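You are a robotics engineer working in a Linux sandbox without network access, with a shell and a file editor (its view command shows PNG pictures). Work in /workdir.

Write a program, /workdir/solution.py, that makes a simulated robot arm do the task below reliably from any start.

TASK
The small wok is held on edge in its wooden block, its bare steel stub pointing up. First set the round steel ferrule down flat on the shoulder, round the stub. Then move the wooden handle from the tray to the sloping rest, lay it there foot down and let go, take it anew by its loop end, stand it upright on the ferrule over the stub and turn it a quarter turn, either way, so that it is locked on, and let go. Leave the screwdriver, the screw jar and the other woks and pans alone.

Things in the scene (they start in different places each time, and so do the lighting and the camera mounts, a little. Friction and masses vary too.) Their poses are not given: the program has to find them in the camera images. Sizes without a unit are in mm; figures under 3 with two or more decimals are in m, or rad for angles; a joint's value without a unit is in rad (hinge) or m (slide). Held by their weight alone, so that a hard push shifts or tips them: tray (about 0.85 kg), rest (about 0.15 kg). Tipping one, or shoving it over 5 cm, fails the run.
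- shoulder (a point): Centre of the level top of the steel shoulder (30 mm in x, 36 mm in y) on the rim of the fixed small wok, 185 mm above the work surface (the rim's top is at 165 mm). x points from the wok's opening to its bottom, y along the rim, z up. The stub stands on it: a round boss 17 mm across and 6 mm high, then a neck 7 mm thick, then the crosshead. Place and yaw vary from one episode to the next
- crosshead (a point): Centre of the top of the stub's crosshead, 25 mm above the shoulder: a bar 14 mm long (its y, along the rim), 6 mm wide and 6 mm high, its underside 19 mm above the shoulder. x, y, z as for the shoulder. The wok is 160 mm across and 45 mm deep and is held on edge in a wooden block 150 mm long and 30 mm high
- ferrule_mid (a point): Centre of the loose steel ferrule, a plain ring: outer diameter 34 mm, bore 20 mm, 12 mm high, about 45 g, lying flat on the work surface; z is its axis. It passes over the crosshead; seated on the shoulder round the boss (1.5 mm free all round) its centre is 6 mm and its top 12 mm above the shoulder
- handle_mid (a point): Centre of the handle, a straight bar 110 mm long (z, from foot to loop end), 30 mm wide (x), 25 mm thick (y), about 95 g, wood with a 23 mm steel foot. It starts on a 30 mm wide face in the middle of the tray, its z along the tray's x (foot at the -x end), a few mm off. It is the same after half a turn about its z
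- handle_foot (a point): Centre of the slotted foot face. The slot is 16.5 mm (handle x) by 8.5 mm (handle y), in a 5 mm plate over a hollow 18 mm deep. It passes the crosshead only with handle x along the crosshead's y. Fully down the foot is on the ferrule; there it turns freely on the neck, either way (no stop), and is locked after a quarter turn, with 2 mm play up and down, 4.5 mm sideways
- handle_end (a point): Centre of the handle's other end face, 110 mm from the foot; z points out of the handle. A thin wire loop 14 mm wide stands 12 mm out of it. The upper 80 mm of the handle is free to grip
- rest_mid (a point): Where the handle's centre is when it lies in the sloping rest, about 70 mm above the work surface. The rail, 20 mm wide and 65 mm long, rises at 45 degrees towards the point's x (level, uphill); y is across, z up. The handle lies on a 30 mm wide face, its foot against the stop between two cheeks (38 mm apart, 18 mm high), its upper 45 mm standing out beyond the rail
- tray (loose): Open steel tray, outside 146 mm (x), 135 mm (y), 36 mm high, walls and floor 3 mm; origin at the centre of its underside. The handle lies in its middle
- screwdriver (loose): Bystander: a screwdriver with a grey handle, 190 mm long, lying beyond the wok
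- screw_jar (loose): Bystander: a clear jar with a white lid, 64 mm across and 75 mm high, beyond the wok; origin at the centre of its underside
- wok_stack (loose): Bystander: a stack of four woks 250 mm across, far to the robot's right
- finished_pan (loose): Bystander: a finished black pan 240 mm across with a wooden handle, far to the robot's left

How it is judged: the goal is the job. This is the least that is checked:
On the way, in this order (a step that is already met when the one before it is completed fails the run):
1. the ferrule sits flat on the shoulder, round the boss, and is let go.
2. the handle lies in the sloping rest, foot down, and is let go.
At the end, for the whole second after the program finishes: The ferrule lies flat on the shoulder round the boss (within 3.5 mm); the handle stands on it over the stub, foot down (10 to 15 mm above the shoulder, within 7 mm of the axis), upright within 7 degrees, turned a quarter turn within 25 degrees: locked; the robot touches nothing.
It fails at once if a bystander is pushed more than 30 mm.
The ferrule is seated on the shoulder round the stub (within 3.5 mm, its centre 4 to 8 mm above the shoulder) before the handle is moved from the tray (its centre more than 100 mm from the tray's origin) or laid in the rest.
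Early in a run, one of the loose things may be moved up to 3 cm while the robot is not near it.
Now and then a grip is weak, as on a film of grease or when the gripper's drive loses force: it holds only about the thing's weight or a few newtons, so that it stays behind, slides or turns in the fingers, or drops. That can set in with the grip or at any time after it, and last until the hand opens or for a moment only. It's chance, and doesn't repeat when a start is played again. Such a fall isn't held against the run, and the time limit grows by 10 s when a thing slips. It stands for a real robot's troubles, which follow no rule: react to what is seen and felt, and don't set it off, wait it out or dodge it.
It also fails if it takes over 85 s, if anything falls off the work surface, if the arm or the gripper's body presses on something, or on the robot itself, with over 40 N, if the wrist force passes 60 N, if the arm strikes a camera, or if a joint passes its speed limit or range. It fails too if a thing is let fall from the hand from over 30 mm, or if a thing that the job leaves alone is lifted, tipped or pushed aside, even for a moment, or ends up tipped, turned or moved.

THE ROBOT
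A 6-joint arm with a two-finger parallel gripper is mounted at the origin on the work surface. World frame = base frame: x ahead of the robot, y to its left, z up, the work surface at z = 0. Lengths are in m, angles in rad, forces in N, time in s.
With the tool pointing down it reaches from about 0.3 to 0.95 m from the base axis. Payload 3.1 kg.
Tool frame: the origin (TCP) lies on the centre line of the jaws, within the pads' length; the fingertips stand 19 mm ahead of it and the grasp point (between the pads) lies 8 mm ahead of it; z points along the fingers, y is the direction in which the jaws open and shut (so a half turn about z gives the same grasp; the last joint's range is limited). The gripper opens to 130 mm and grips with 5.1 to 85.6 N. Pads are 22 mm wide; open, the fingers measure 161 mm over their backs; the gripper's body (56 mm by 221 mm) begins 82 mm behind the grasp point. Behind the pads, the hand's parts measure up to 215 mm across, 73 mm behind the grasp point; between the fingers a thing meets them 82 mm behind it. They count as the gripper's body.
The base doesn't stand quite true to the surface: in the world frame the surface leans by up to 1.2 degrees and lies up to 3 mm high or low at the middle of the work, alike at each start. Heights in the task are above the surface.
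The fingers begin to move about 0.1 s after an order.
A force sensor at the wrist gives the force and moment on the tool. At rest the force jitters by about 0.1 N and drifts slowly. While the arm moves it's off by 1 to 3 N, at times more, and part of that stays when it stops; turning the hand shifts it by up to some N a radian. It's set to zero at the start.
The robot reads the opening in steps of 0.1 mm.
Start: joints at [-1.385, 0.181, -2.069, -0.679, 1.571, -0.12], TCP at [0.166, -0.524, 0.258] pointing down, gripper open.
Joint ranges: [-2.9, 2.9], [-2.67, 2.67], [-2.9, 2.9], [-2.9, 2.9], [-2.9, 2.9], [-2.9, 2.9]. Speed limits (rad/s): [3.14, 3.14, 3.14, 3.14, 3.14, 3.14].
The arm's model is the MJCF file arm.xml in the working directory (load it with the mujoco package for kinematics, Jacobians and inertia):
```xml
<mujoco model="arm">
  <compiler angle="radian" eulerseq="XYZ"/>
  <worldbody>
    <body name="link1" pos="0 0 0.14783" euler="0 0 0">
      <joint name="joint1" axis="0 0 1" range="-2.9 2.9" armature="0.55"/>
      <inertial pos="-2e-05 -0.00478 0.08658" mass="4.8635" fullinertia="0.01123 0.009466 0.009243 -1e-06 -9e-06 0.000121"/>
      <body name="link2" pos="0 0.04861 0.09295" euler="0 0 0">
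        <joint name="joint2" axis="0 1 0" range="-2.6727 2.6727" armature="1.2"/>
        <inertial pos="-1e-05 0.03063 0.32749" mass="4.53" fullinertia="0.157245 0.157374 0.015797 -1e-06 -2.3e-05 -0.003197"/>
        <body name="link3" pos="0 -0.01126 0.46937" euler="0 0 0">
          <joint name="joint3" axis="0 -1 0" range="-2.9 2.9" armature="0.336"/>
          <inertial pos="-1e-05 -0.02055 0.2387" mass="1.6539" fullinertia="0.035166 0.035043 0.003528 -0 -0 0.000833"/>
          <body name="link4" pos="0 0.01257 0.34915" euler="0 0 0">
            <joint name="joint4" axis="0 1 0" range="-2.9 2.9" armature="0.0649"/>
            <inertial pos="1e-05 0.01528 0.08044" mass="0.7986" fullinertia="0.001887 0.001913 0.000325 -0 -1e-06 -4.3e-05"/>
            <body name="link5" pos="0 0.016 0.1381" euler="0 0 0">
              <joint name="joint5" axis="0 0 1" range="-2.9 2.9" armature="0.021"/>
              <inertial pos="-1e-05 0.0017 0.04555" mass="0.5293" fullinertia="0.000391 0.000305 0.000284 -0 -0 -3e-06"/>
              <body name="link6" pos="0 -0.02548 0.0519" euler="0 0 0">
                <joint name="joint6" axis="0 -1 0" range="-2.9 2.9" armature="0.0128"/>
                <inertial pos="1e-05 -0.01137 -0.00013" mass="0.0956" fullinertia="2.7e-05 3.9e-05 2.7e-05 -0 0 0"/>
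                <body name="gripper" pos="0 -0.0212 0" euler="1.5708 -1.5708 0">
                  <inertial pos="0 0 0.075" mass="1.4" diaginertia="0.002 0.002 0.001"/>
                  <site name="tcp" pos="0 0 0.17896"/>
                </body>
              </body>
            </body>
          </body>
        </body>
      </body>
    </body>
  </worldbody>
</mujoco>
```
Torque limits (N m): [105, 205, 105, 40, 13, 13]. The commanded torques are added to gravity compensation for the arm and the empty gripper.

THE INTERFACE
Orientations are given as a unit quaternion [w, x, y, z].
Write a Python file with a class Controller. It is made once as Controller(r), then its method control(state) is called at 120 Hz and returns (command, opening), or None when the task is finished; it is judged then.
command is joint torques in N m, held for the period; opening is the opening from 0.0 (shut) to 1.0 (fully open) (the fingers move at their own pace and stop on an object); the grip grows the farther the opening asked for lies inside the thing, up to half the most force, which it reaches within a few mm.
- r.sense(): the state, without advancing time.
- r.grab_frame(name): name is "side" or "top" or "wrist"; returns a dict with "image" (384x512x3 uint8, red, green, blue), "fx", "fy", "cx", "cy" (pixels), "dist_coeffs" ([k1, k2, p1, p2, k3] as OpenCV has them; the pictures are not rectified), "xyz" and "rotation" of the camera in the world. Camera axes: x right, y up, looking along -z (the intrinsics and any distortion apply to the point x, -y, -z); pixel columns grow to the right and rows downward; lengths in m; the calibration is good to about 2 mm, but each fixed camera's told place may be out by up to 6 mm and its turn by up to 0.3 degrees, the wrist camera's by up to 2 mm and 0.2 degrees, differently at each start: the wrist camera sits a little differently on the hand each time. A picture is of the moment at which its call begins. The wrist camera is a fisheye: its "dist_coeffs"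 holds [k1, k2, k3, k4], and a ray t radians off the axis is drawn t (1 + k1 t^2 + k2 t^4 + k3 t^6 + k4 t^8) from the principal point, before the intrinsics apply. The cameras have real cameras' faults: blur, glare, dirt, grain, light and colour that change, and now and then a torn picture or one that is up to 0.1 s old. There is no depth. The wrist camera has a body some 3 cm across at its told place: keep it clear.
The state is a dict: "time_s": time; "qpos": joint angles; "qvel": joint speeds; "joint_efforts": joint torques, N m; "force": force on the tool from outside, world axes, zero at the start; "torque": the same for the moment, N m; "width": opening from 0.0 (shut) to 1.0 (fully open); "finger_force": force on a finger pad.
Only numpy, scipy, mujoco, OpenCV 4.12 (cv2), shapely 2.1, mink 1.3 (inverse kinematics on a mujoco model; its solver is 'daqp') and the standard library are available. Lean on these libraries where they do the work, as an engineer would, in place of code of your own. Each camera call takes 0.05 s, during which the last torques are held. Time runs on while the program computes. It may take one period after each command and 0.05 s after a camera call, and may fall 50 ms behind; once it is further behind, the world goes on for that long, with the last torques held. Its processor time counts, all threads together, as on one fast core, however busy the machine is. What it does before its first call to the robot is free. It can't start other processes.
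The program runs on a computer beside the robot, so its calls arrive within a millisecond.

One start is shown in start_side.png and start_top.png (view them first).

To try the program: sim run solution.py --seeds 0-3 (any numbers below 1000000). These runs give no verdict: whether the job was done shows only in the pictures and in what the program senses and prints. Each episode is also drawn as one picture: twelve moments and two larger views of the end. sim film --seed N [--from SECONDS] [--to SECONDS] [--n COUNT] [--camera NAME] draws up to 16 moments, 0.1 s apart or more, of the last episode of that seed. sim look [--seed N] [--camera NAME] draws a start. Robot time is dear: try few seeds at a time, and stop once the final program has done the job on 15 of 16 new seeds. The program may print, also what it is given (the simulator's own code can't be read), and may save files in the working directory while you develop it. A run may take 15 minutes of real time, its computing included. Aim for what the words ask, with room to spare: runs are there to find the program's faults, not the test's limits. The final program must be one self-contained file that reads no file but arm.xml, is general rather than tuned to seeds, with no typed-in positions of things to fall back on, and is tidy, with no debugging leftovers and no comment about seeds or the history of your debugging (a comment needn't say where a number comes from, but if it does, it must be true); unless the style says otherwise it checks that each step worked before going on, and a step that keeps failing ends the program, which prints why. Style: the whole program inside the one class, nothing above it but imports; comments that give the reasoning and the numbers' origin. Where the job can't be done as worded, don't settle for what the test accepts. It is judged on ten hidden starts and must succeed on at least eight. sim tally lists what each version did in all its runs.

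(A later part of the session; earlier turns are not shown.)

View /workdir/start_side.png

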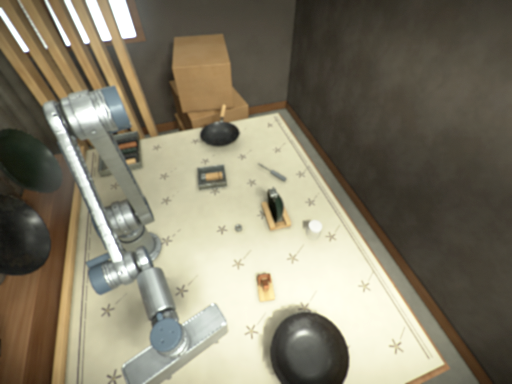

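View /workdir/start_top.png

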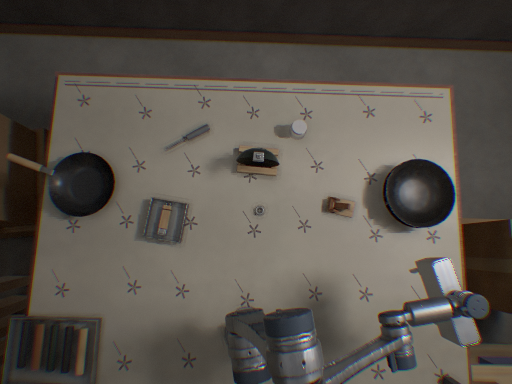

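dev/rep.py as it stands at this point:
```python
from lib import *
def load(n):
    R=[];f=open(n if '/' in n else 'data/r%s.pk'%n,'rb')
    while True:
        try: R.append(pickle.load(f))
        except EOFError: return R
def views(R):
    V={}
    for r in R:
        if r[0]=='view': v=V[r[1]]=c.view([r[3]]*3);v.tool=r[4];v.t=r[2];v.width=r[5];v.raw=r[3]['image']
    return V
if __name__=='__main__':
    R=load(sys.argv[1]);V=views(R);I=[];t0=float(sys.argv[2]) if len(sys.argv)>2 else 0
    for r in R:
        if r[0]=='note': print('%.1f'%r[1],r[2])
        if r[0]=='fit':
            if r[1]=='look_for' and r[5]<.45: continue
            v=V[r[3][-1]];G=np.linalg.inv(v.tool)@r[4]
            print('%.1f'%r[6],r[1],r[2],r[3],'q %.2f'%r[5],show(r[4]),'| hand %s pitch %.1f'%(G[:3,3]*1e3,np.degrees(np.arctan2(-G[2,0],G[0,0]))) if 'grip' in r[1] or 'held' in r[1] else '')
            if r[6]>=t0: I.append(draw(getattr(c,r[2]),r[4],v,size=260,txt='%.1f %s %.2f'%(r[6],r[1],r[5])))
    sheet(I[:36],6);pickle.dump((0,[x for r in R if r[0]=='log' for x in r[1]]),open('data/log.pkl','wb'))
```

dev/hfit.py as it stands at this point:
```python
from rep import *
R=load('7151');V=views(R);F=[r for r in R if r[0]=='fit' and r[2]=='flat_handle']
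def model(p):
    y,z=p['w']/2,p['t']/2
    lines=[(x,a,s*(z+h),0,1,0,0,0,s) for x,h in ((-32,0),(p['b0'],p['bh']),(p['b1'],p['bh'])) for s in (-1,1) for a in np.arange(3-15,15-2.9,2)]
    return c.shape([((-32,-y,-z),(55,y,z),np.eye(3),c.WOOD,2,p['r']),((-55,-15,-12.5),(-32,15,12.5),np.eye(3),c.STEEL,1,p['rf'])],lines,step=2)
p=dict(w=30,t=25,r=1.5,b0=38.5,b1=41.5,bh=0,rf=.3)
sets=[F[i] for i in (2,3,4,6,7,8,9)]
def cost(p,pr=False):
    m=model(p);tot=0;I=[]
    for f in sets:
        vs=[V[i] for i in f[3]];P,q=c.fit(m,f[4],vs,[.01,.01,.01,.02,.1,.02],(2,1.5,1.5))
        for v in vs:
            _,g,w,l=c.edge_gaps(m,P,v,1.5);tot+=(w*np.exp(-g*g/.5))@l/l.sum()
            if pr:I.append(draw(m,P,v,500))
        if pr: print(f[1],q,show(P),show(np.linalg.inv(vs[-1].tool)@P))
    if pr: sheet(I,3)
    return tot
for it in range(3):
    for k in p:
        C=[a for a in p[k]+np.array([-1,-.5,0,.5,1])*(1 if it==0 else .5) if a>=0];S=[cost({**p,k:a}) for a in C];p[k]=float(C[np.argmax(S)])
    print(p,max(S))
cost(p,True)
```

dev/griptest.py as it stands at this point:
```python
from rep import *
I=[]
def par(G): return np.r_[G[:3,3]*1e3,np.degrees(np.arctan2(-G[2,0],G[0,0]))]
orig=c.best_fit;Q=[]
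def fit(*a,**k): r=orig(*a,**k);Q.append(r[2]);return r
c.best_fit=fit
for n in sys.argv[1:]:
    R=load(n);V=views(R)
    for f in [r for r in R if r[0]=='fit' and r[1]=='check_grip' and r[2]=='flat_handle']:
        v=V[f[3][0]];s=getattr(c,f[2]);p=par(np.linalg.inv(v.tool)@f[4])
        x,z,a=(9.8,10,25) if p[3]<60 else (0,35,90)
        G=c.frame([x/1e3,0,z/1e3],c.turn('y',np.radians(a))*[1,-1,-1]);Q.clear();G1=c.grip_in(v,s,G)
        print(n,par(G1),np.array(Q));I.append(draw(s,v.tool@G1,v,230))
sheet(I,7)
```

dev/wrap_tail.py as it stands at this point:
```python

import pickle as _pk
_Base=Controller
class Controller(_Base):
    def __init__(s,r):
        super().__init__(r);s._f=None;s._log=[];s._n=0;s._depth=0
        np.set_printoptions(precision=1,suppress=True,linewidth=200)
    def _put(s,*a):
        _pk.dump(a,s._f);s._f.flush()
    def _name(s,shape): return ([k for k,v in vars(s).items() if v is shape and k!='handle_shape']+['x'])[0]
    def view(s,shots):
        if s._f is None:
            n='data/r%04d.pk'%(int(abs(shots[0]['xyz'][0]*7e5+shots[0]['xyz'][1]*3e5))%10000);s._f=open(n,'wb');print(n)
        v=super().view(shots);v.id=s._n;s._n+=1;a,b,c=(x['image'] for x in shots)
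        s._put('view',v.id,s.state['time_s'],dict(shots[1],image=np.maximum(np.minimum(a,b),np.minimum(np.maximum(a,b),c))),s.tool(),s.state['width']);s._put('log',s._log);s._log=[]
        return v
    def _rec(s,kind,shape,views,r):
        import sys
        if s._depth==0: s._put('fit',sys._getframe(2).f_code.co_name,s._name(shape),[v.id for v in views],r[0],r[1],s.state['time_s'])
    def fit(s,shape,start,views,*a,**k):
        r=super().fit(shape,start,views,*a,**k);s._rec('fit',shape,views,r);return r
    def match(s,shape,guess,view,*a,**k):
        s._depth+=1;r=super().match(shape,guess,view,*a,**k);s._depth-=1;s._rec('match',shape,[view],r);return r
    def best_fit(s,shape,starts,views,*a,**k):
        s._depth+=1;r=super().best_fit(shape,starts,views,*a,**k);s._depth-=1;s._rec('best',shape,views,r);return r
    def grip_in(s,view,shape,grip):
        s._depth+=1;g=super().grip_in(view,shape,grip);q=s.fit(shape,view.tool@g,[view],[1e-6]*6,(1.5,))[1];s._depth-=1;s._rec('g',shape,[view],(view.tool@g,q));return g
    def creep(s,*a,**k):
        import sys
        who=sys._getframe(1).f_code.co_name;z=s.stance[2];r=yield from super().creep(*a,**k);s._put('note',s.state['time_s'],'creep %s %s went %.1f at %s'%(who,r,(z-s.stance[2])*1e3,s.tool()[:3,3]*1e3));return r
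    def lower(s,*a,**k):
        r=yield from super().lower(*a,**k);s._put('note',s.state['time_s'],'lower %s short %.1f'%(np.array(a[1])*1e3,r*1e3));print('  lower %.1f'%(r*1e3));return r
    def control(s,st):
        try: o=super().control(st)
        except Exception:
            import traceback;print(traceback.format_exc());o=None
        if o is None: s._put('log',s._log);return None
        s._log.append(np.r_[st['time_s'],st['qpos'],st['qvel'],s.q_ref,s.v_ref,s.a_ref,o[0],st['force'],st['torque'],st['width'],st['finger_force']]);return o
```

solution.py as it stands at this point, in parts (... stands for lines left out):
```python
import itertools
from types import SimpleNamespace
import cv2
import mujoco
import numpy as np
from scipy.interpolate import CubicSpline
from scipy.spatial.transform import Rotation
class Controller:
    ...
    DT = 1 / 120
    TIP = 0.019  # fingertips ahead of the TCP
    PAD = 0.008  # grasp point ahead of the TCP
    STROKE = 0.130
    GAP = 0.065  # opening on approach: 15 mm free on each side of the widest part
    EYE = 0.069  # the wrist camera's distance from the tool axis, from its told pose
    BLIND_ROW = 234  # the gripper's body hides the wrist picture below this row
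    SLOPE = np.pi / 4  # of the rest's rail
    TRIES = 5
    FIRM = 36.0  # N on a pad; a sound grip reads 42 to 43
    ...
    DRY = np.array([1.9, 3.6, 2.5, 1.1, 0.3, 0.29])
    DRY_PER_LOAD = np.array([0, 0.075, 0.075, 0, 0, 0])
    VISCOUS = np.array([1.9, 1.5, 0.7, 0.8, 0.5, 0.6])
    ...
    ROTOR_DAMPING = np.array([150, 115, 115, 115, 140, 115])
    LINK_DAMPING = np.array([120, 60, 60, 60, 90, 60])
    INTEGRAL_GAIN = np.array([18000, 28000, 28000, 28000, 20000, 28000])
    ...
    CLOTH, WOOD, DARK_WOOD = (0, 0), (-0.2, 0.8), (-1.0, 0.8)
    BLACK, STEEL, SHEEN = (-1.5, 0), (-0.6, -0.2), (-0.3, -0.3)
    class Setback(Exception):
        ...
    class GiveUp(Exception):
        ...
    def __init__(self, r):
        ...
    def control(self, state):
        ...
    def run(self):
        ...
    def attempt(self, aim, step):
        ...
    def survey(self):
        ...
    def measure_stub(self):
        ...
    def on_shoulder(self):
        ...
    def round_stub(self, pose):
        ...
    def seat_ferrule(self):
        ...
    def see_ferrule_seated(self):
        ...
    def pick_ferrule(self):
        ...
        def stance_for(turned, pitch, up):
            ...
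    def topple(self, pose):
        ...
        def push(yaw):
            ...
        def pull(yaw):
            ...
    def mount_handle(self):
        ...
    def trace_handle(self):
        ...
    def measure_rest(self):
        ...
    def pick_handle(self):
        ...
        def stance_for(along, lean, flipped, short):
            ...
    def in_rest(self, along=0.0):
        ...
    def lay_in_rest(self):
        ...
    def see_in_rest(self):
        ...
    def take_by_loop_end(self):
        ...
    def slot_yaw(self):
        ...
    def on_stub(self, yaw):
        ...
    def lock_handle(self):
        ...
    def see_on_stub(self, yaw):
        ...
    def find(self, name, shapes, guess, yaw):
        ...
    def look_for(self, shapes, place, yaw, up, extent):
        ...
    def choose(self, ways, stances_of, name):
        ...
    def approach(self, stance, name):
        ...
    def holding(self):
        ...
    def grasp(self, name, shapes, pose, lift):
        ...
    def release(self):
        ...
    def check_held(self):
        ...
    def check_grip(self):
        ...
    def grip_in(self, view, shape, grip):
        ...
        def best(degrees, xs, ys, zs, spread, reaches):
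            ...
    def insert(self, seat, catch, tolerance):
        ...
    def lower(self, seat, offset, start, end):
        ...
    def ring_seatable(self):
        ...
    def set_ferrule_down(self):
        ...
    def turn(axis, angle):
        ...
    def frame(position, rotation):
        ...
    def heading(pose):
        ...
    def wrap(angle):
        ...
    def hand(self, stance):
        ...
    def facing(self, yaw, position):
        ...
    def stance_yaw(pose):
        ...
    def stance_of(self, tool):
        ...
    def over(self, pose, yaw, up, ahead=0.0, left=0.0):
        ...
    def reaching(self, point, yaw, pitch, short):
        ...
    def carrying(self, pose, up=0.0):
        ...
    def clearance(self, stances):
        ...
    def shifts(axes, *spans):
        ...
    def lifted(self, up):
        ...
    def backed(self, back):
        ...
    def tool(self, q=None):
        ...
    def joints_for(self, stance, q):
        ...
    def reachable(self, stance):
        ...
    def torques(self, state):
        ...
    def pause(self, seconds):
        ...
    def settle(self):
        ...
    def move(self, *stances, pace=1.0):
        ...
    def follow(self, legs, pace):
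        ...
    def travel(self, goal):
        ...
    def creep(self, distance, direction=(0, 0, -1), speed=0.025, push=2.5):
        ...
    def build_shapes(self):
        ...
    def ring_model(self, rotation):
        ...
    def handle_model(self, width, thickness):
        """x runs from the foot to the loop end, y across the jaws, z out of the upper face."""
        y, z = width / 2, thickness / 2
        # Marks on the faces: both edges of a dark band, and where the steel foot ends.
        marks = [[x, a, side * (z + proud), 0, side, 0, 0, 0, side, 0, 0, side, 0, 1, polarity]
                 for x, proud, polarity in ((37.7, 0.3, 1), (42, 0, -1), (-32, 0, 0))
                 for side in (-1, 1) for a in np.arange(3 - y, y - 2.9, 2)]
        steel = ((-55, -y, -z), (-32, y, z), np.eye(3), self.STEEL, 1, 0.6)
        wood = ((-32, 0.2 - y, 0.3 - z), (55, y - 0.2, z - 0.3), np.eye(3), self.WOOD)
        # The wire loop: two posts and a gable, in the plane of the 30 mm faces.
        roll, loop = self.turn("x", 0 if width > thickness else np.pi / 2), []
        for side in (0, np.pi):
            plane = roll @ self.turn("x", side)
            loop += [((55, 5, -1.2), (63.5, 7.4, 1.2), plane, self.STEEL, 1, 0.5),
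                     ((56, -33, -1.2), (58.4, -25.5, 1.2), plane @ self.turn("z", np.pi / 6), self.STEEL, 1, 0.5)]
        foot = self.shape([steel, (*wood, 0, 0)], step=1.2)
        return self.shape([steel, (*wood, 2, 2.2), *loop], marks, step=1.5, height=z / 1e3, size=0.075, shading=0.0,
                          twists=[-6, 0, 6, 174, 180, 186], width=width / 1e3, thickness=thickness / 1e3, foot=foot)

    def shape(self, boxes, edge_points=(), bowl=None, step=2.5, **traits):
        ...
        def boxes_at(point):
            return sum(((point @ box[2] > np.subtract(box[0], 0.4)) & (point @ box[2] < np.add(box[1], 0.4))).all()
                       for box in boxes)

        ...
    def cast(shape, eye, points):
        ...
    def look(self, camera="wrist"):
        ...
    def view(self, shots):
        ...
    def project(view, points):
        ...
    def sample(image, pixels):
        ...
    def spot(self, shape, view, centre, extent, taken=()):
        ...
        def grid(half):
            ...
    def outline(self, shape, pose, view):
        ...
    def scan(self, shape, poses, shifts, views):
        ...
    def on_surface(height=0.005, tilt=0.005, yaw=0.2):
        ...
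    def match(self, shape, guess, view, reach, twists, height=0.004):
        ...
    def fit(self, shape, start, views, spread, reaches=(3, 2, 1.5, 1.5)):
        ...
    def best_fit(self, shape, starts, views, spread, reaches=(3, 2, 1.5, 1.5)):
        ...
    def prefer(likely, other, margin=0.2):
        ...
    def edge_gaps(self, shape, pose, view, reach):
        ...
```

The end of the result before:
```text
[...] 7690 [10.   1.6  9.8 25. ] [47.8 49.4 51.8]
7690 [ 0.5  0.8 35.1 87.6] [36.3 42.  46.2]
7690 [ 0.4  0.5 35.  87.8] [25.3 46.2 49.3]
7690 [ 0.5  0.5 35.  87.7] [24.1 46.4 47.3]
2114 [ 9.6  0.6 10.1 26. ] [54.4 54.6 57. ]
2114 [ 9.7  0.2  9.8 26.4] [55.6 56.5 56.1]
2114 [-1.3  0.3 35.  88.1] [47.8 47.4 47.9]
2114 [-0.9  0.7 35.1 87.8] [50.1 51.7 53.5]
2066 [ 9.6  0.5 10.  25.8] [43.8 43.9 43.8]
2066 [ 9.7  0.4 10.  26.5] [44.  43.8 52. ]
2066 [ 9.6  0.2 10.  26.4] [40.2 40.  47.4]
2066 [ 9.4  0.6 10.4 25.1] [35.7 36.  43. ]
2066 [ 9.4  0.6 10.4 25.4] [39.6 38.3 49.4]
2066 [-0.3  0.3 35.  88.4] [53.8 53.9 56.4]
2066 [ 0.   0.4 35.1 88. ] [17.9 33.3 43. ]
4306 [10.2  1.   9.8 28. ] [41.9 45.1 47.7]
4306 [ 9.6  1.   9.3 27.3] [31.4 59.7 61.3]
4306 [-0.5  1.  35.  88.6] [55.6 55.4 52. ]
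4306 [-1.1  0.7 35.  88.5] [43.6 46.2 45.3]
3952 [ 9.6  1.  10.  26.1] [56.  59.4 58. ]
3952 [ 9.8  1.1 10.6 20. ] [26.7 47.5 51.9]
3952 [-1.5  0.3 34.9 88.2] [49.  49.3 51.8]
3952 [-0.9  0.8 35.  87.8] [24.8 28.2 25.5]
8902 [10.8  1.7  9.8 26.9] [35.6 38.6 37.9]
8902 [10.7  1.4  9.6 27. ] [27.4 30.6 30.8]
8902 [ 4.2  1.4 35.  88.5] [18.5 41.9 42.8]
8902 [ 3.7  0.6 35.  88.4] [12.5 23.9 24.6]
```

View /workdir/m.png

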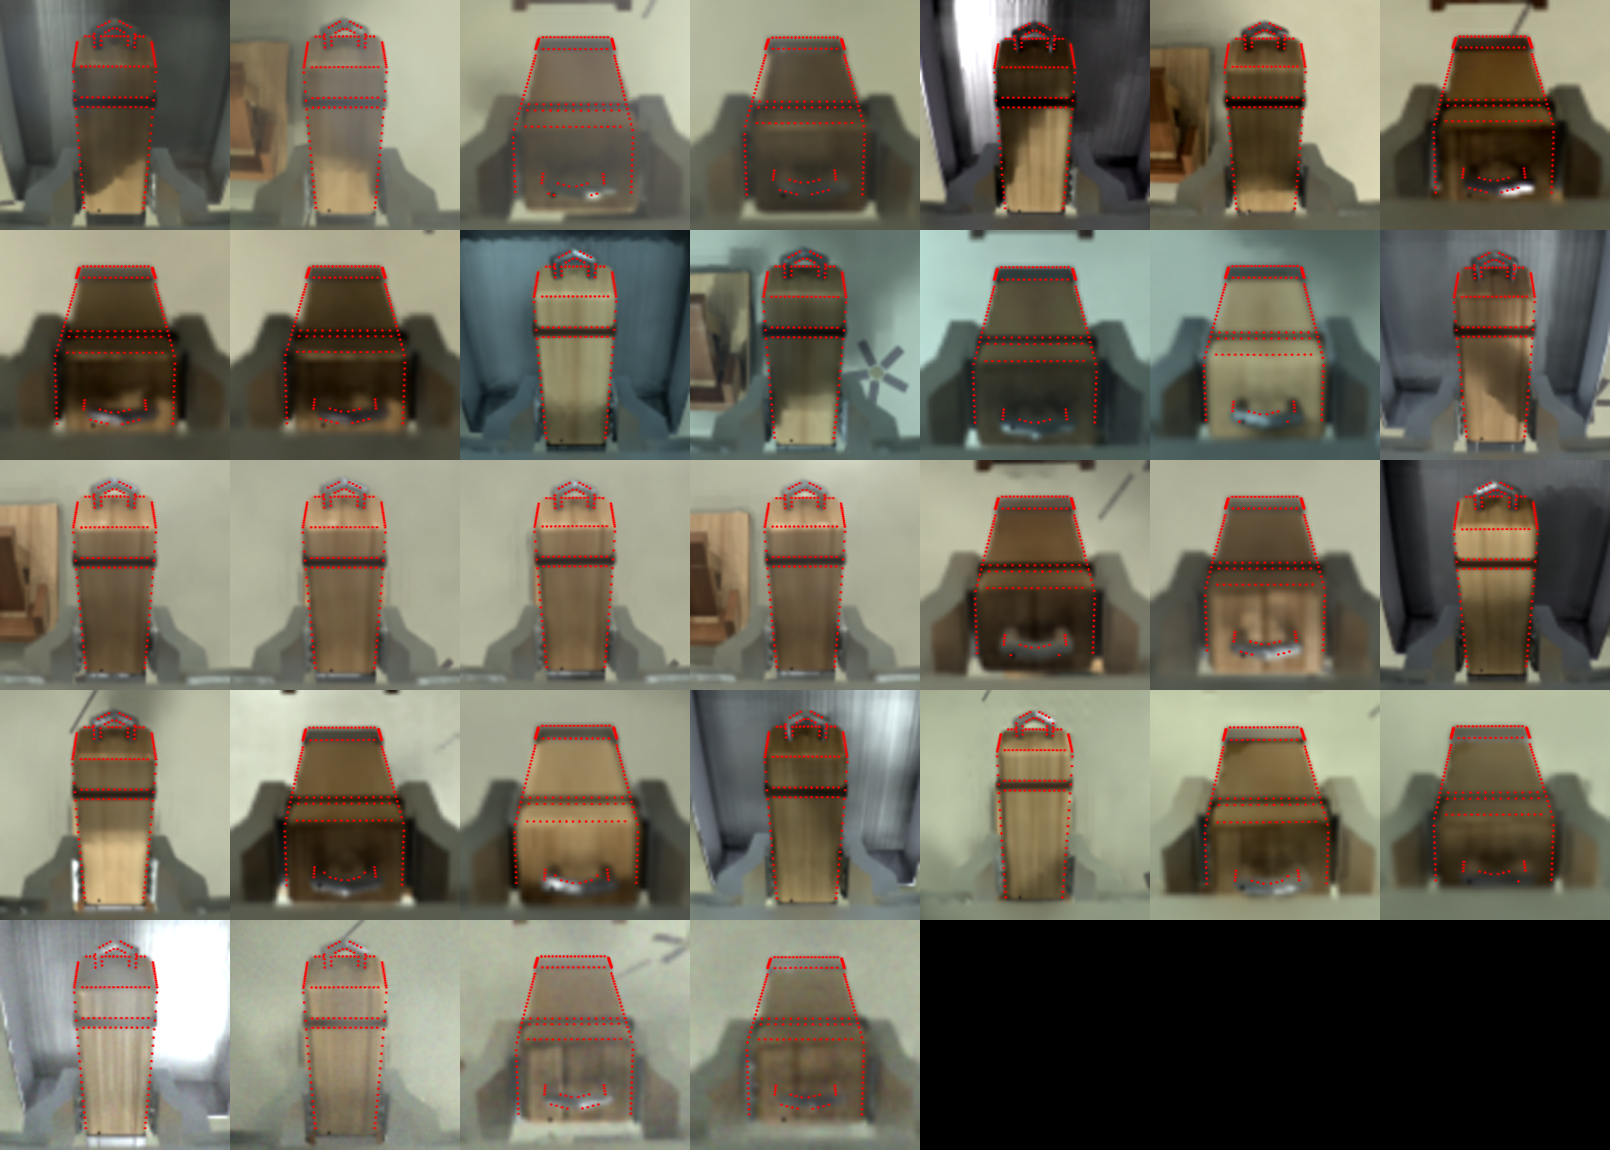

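```bash
cd /workdir; cat > dev/hfit.py <<'E'
from rep import *
from multiprocessing import Pool
S=[]
for n in '0227 7690 2114 2066 4306 3952 8902'.split():
    R=load(n);V=views(R)
    for f in [r for r in R if r[0]=='fit' and r[2]=='flat_handle' and r[1] in('check_grip','pick_handle')]:
        vs=[V[i] for i in f[3]];v=vs[-1]
        if f[1]=='pick_handle': S.append((f[4],vs,[.01,.01,.005,.005,.005,.1]));continue
        G=np.linalg.inv(v.tool)@f[4];x,z,a=(9.8,10,25) if abs(G[2,0])<.8 else (0,36,90)
        G=c.grip_in(v,c.flat_handle,c.frame([x/1e3,0,z/1e3],c.turn('y',np.radians(a))*[1,-1,-1]));S.append((v.tool@G,vs,[*(0.002-0.0016*abs(G[2,:3])),.005,.02,.01]))
def model(p):
    y,z=15,12.5
    marks=[[x,a,s*(z+h),0,s,0,0,0,s,0,0,s,0,1,pol] for x,h,pol in ((p['b0'],.3,1),(p['b1'],0,-1),(p['st'],0,0)) for s in(-1,1) for a in np.arange(3-y,y-2.9,2)]
    B=[((-55,-y,-z),(-32,y,z),np.eye(3),c.STEEL,1,p['rf']),((-32,p['iy']-y,p['iz']-z),(p['end'],y-p['iy'],z-p['iz']),np.eye(3),c.WOOD,2,p['r'])]
    w=p['w'];a=np.arctan2(p['ap']-p['pt'],p['py']);Rz=c.turn('z',a);m=np.array([p['ap'],0,0])@Rz;L=np.hypot(p['ap']-p['pt'],p['py'])
    for sd in(0,np.pi):
        pl=c.turn('x',sd);B+=[((55,p['py']-w,-w),(p['pt']+.5,p['py']+w,w),pl,c.STEEL,1,.5),((m[0]-w,m[1],-w),(m[0]+w,m[1]+L+.5,w),pl@Rz,c.STEEL,1,.5)]
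    if p.get('pr'): print(np.degrees(a),B[-1][:2],B[-2][:2])
    return c.shape(B,marks,step=1.5)
def cost(p):
    m=model(p);return np.mean([c.best_fit(m,[P],vs,sp,(2,1.5,1.5))[2] for P,vs,sp in S])
p=dict(py=7,pt=63.5,ap=67.5,w=1.3,b0=37.7,b1=42,st=-32,iy=.2,iz=.3,end=55,r=2.2,rf=.6)
pool=Pool(4)
for it in range(3):
    for k in p:
        C=[a for a in p[k]+np.array([-1,-.5,0,.5,1])*(1 if it==0 else .5)*(.4 if k in('w','iy','iz','rf') else 1) if a>=0 or k=='st'];E=pool.map(cost,[{**p,k:a} for a in C]);p[k]=round(float(C[np.argmax(E)]),2)
    print(p,max(E))
m=model({**p,'pr':1});sheet([draw(m,c.fit(m,P,vs,sp)[0],vs[-1],400) for P,vs,sp in S[10:22]],4)
E
OMP_NUM_THREADS=1 python dev/hfit.py
```

View /workdir/m.png

```text
{'py': 6.5, 'pt': 63.5, 'ap': 66.5, 'w': 1.5, 'b0': 37.7, 'b1': 41.5, 'st': -32.5, 'iy': 0.4, 'iz': 0.7, 'end': 55.0, 'r': 1.2, 'rf': 0.2} 59.14234455439609
{'py': 6.75, 'pt': 63.5, 'ap': 66.0, 'w': 1.5, 'b0': 37.45, 'b1': 41.5, 'st': -32.5, 'iy': 0.5, 'iz': 0.8, 'end': 55.0, 'r': 0.95, 'rf': 0.0} 61.1601460974566
{'py': 6.75, 'pt': 63.5, 'ap': 65.5, 'w': 1.6, 'b0': 37.45, 'b1': 41.5, 'st': -32.5, 'iy': 0.5, 'iz': 0.8, 'end': 54.5, 'r': 0.7, 'rf': 0.0} 62.62834395303896
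16.504361381755018 ((np.float64(61.201276382399364), np.float64(-18.607785594784993), -1.6), (np.float64(64.40127638239936), np.float64(-11.067721674620632), 1.6)) ((55, 5.15, -1.6), (64.0, 8.35, 1.6))
```

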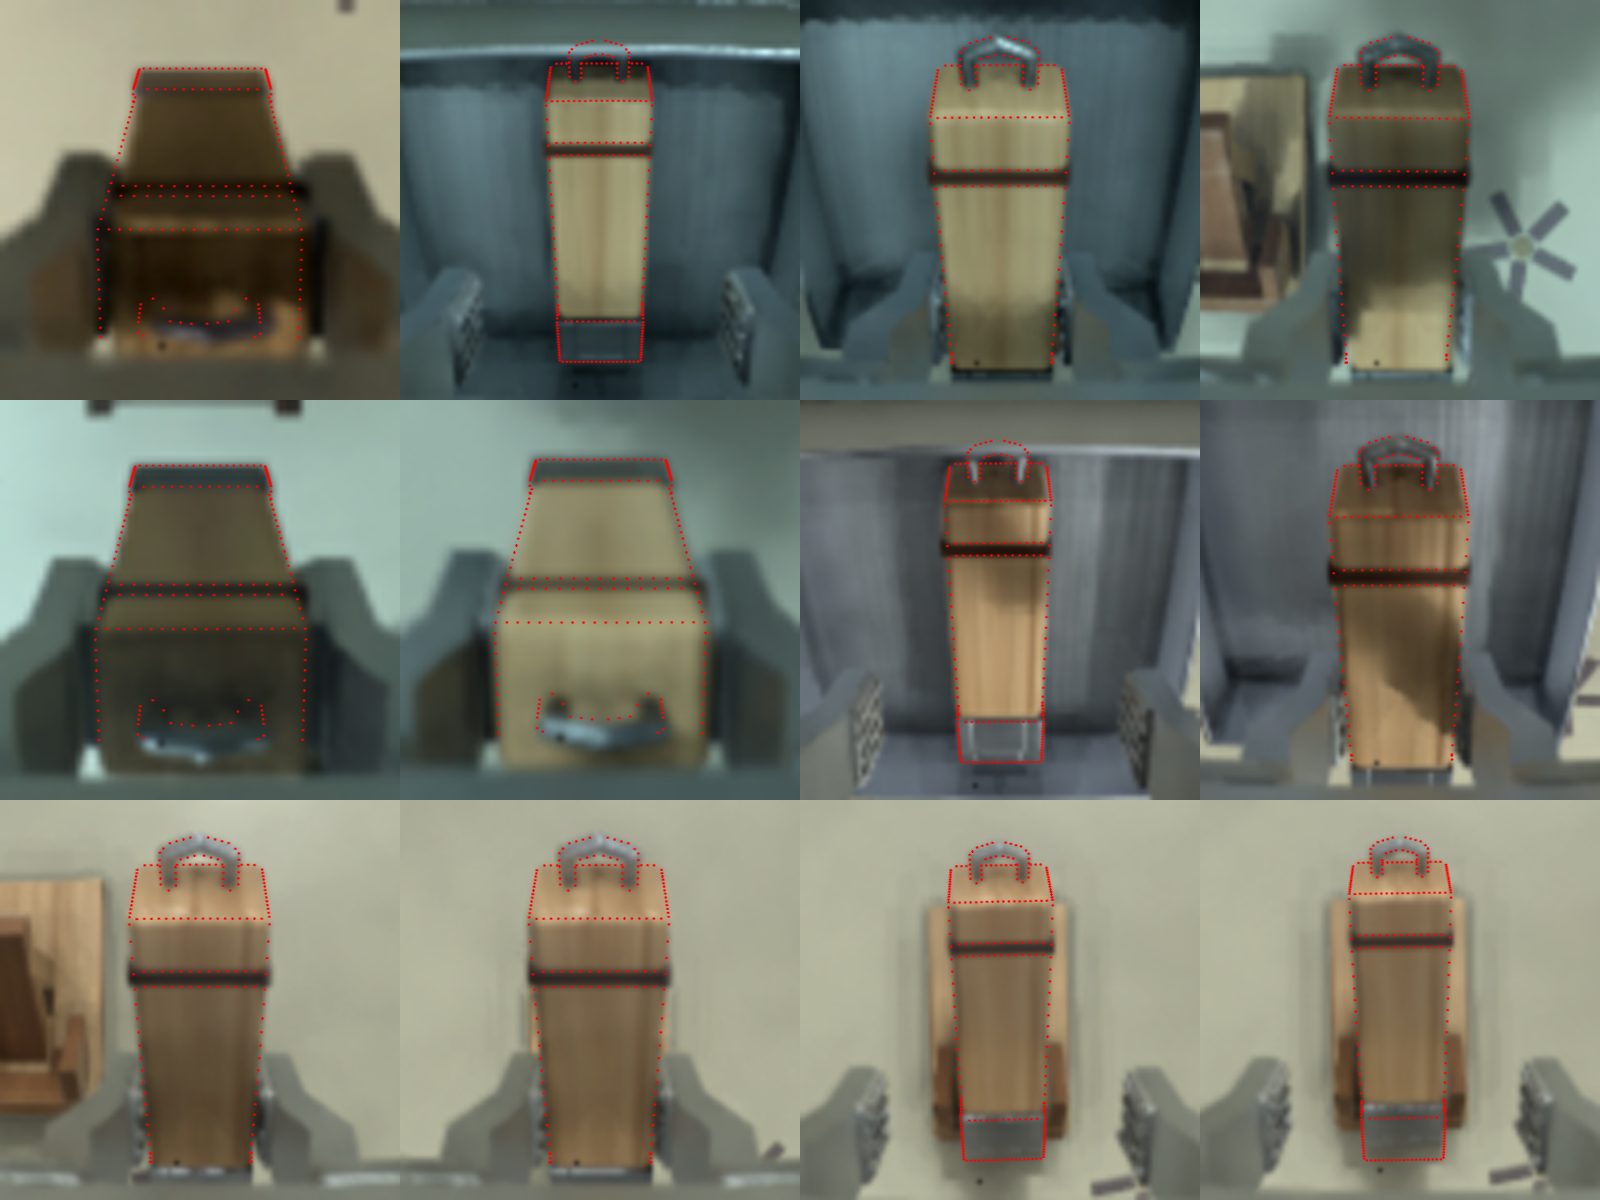

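```bash
cd /workdir; python - <<'E'
exec(open('dev/ed.py').read())
rep("((55, 5, -1.2), (63.5, 7.4, 1.2)","((55, 5.3, -1.5), (64, 8.3, 1.5)")
rep('((56, -33, -1.2), (58.4, -25.5, 1.2), plane @ self.turn("z", np.pi / 6)','((60.5, -22.6, -1.5), (63.5, -15, 1.5), plane @ self.turn("z", np.pi / 9)')
rep("(37.7, 0.3, 1), (42, 0, -1)","(37.5, 0.3, 1), (41.5, 0, -1)")
rep("((-32, 0.2 - y, 0.3 - z), (55, y - 0.2, z - 0.3)","((-32, 0.4 - y, 0.6 - z), (55, y - 0.4, z - 0.6)")
rep("(*wood, 2, 2.2)","(*wood, 2, 1.5)");rep("self.STEEL, 1, 0.6)","self.STEEL, 1, 0.4)")
rep("box[0], 0.4)","box[0], 0.7)");rep("box[1], 0.4)","box[1], 0.7)")
save()
s=open('dev/wrap_tail.py').read()
s=s.replace("        s._log.append(np.r_","""        h=s.held
        if h is not getattr(s,'_h',None): s._h=h;s._t0=st['time_s'];s._k=getattr(s,'_k',0)+(h is not None)
        if h is not None and _DROP.get(s._k) and 0<st['time_s']-s._t0-_DROP[s._k]<.12: o=(o[0],(h.width+.004)/.13)
        s._log.append(np.r_""")
open('dev/wrap_tail.py','w').write(s)
E
cat > dev/go.sh <<'E'
cd /workdir; f=dev/wrapped.py; [ -n "$2" ] && f=dev/forced_drop.py; (cat solution.py dev/wrap_tail.py; echo "_DROP={$2}") > $f; sim run $f --seeds $1
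E
OMP_NUM_THREADS=1 python dev/griptest.py 0227 7690 2114 2066 4306 3952 8902; bash dev/go.sh 9-14
```

```text
0227 [ 9.7  0.8  9.9 26. ] [48.5 48.2 48.7]
0227 [ 9.5  1.6 10.1 26. ] [50.8 49.9 50.6]
0227 [-0.1  0.6 35.  88. ] [38.  38.2 34.2]
0227 [-0.4  1.1 34.9 88.3] [21.2 21.  28.1]
7690 [ 9.6  1.1 10.4 24.7] [46.8 47.6 55.7]
7690 [ 9.6  1.6 10.  24.4] [57.7 59.3 60.6]
7690 [ 0.2  0.8 35.1 87.9] [50.7 53.4 53.1]
7690 [ 0.6  0.6 34.9 87.6] [27.4 44.8 45.4]
7690 [ 0.6  0.5 34.9 87.5] [26.2 39.8 40.2]
2114 [ 9.7  0.7 10.1 25.7] [53.9 56.  58.2]
2114 [ 9.6  0.2 10.  26. ] [61.7 60.8 61. ]
2114 [-1.2  0.3 35.  87.9] [54.2 54.1 54.6]
2114 [-0.6  0.7 35.  87.5] [42.3 46.  48.1]
2066 [ 9.6  0.5 10.1 25.5] [55.6 55.6 56.6]
2066 [ 9.6  0.4  9.8 25.7] [54.7 54.6 53.1]
2066 [ 9.5  0.2  9.8 25.5] [48.8 49.5 49.5]
2066 [ 8.8  0.5 10.2 22.9] [49.4 54.3 47.4]
2066 [ 8.3  0.5 10.2 22.4] [56.1 59.9 56.6]
2066 [-0.2  0.3 35.  88.3] [61.5 61.4 56.3]
2066 [-0.1  0.5 35.  88.1] [32.4 36.9 40.9]
4306 [ 9.2  0.7  9.9 26. ] [45.5 46.6 54.3]
4306 [ 9.4  1.1  9.9 26.9] [68.5 70.5 71.1]
4306 [-0.5  1.1 34.9 88.5] [59.  58.8 54.9]
4306 [-1.2  0.7 35.  88.6] [48.2 47.5 48.7]
3952 [ 9.3  0.9 10.1 25.3] [46.2 47.6 54.9]
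3952 [ 9.6  1.  11.1 19.5] [28.7 47.3 48.1]
3952 [-1.5  0.4 34.9 88.2] [54.  54.3 54.7]
3952 [-1.3  0.8 34.9 88.2] [29.3 29.1 21.9]
8902 [10.1  1.8  9.8 25.3] [34.5 34.5 31.7]
8902 [10.1  1.4  9.6 25.6] [36.6 37.  40.1]
8902 [ 4.1  1.5 35.  88.6] [17.5 45.5 43.9]
8902 [ 3.6  0.8 35.1 88.3] [10.1 23.  26.9]
seed 9: ran (55.18 s, 3.25 s of it while the program computed)
  peaks (forces smoothed over 0.04 s; joint_speed as a share of its limit): {'wrist_N': 7.78, 'joint_speed': 0.67}
  printed:
    data/r4188.pk
      lower 0.3
      lower 3.2
    Done at 53.7 s: the handle is locked on.
seed 10: ran (53.61 s, 3.26 s of it while the program computed)
  peaks (forces smoothed over 0.04 s; joint_speed as a share of its limit): {'wrist_N': 7.59, 'joint_speed': 0.65}
  printed:
    data/r9978.pk
      lower 1.3
      lower 0.4
    Done at 52.1 s: the handle is locked on.
seed 11: ran (51.25 s, 3.33 s of it while the program computed)
  peaks (forces smoothed over 0.04 s; joint_speed as a share of its limit): {'wrist_N': 5.95, 'joint_speed': 0.68}
  printed:
    data/r9558.pk
      lower 0.7
      lower -0.1
    Done at 49.7 s: the handle is locked on.
seed 12: ran (50.0 s, 3.54 s of it while the program computed)
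  peaks (forces smoothed over 0.04 s; joint_speed as a share of its limit): {'wrist_N': 7.04, 'joint_speed': 0.68}
  printed:
    data/r2862.pk
      lower 0.6
      lower 1.3
    Done at 48.5 s: the handle is locked on.
seed 13: ran (60.88 s, 4.31 s of it while the program computed)
  peaks (forces smoothed over 0.04 s; joint_speed as a share of its limit): {'wrist_N': 6.38, 'joint_speed': 0.69}
  printed:
    data/r0280.pk
      lower 1.8
    41.6 s, trying to stand the handle on the stub: the grip on the handle was weak, so it was put back
      lower 1.4
    Done at 59.4 s: the handle is locked on.
seed 14: ran (2.8 s, 1.11 s of it while the program computed)
  peaks (forces smoothed over 0.04 s; joint_speed as a share of its limit): {'wrist_N': 1.93, 'joint_speed': 0.01}
  printed:
    data/r8837.pk
    Giving up: the stance [ 0.7  0.   0.3 -3.   0. ] is out of the arm's reach
seed 9 drawn, picture: /workdir/pics/film_20_9.png
seed 10 drawn, picture: /workdir/pics/film_20_10.png
seed 11 drawn, picture: /workdir/pics/film_20_11.png
seed 12 drawn, picture: /workdir/pics/film_20_12.png
seed 13 drawn, picture: /workdir/pics/film_20_13.png
seed 14 drawn, picture: /workdir/pics/film_20_14.png
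6 run
```

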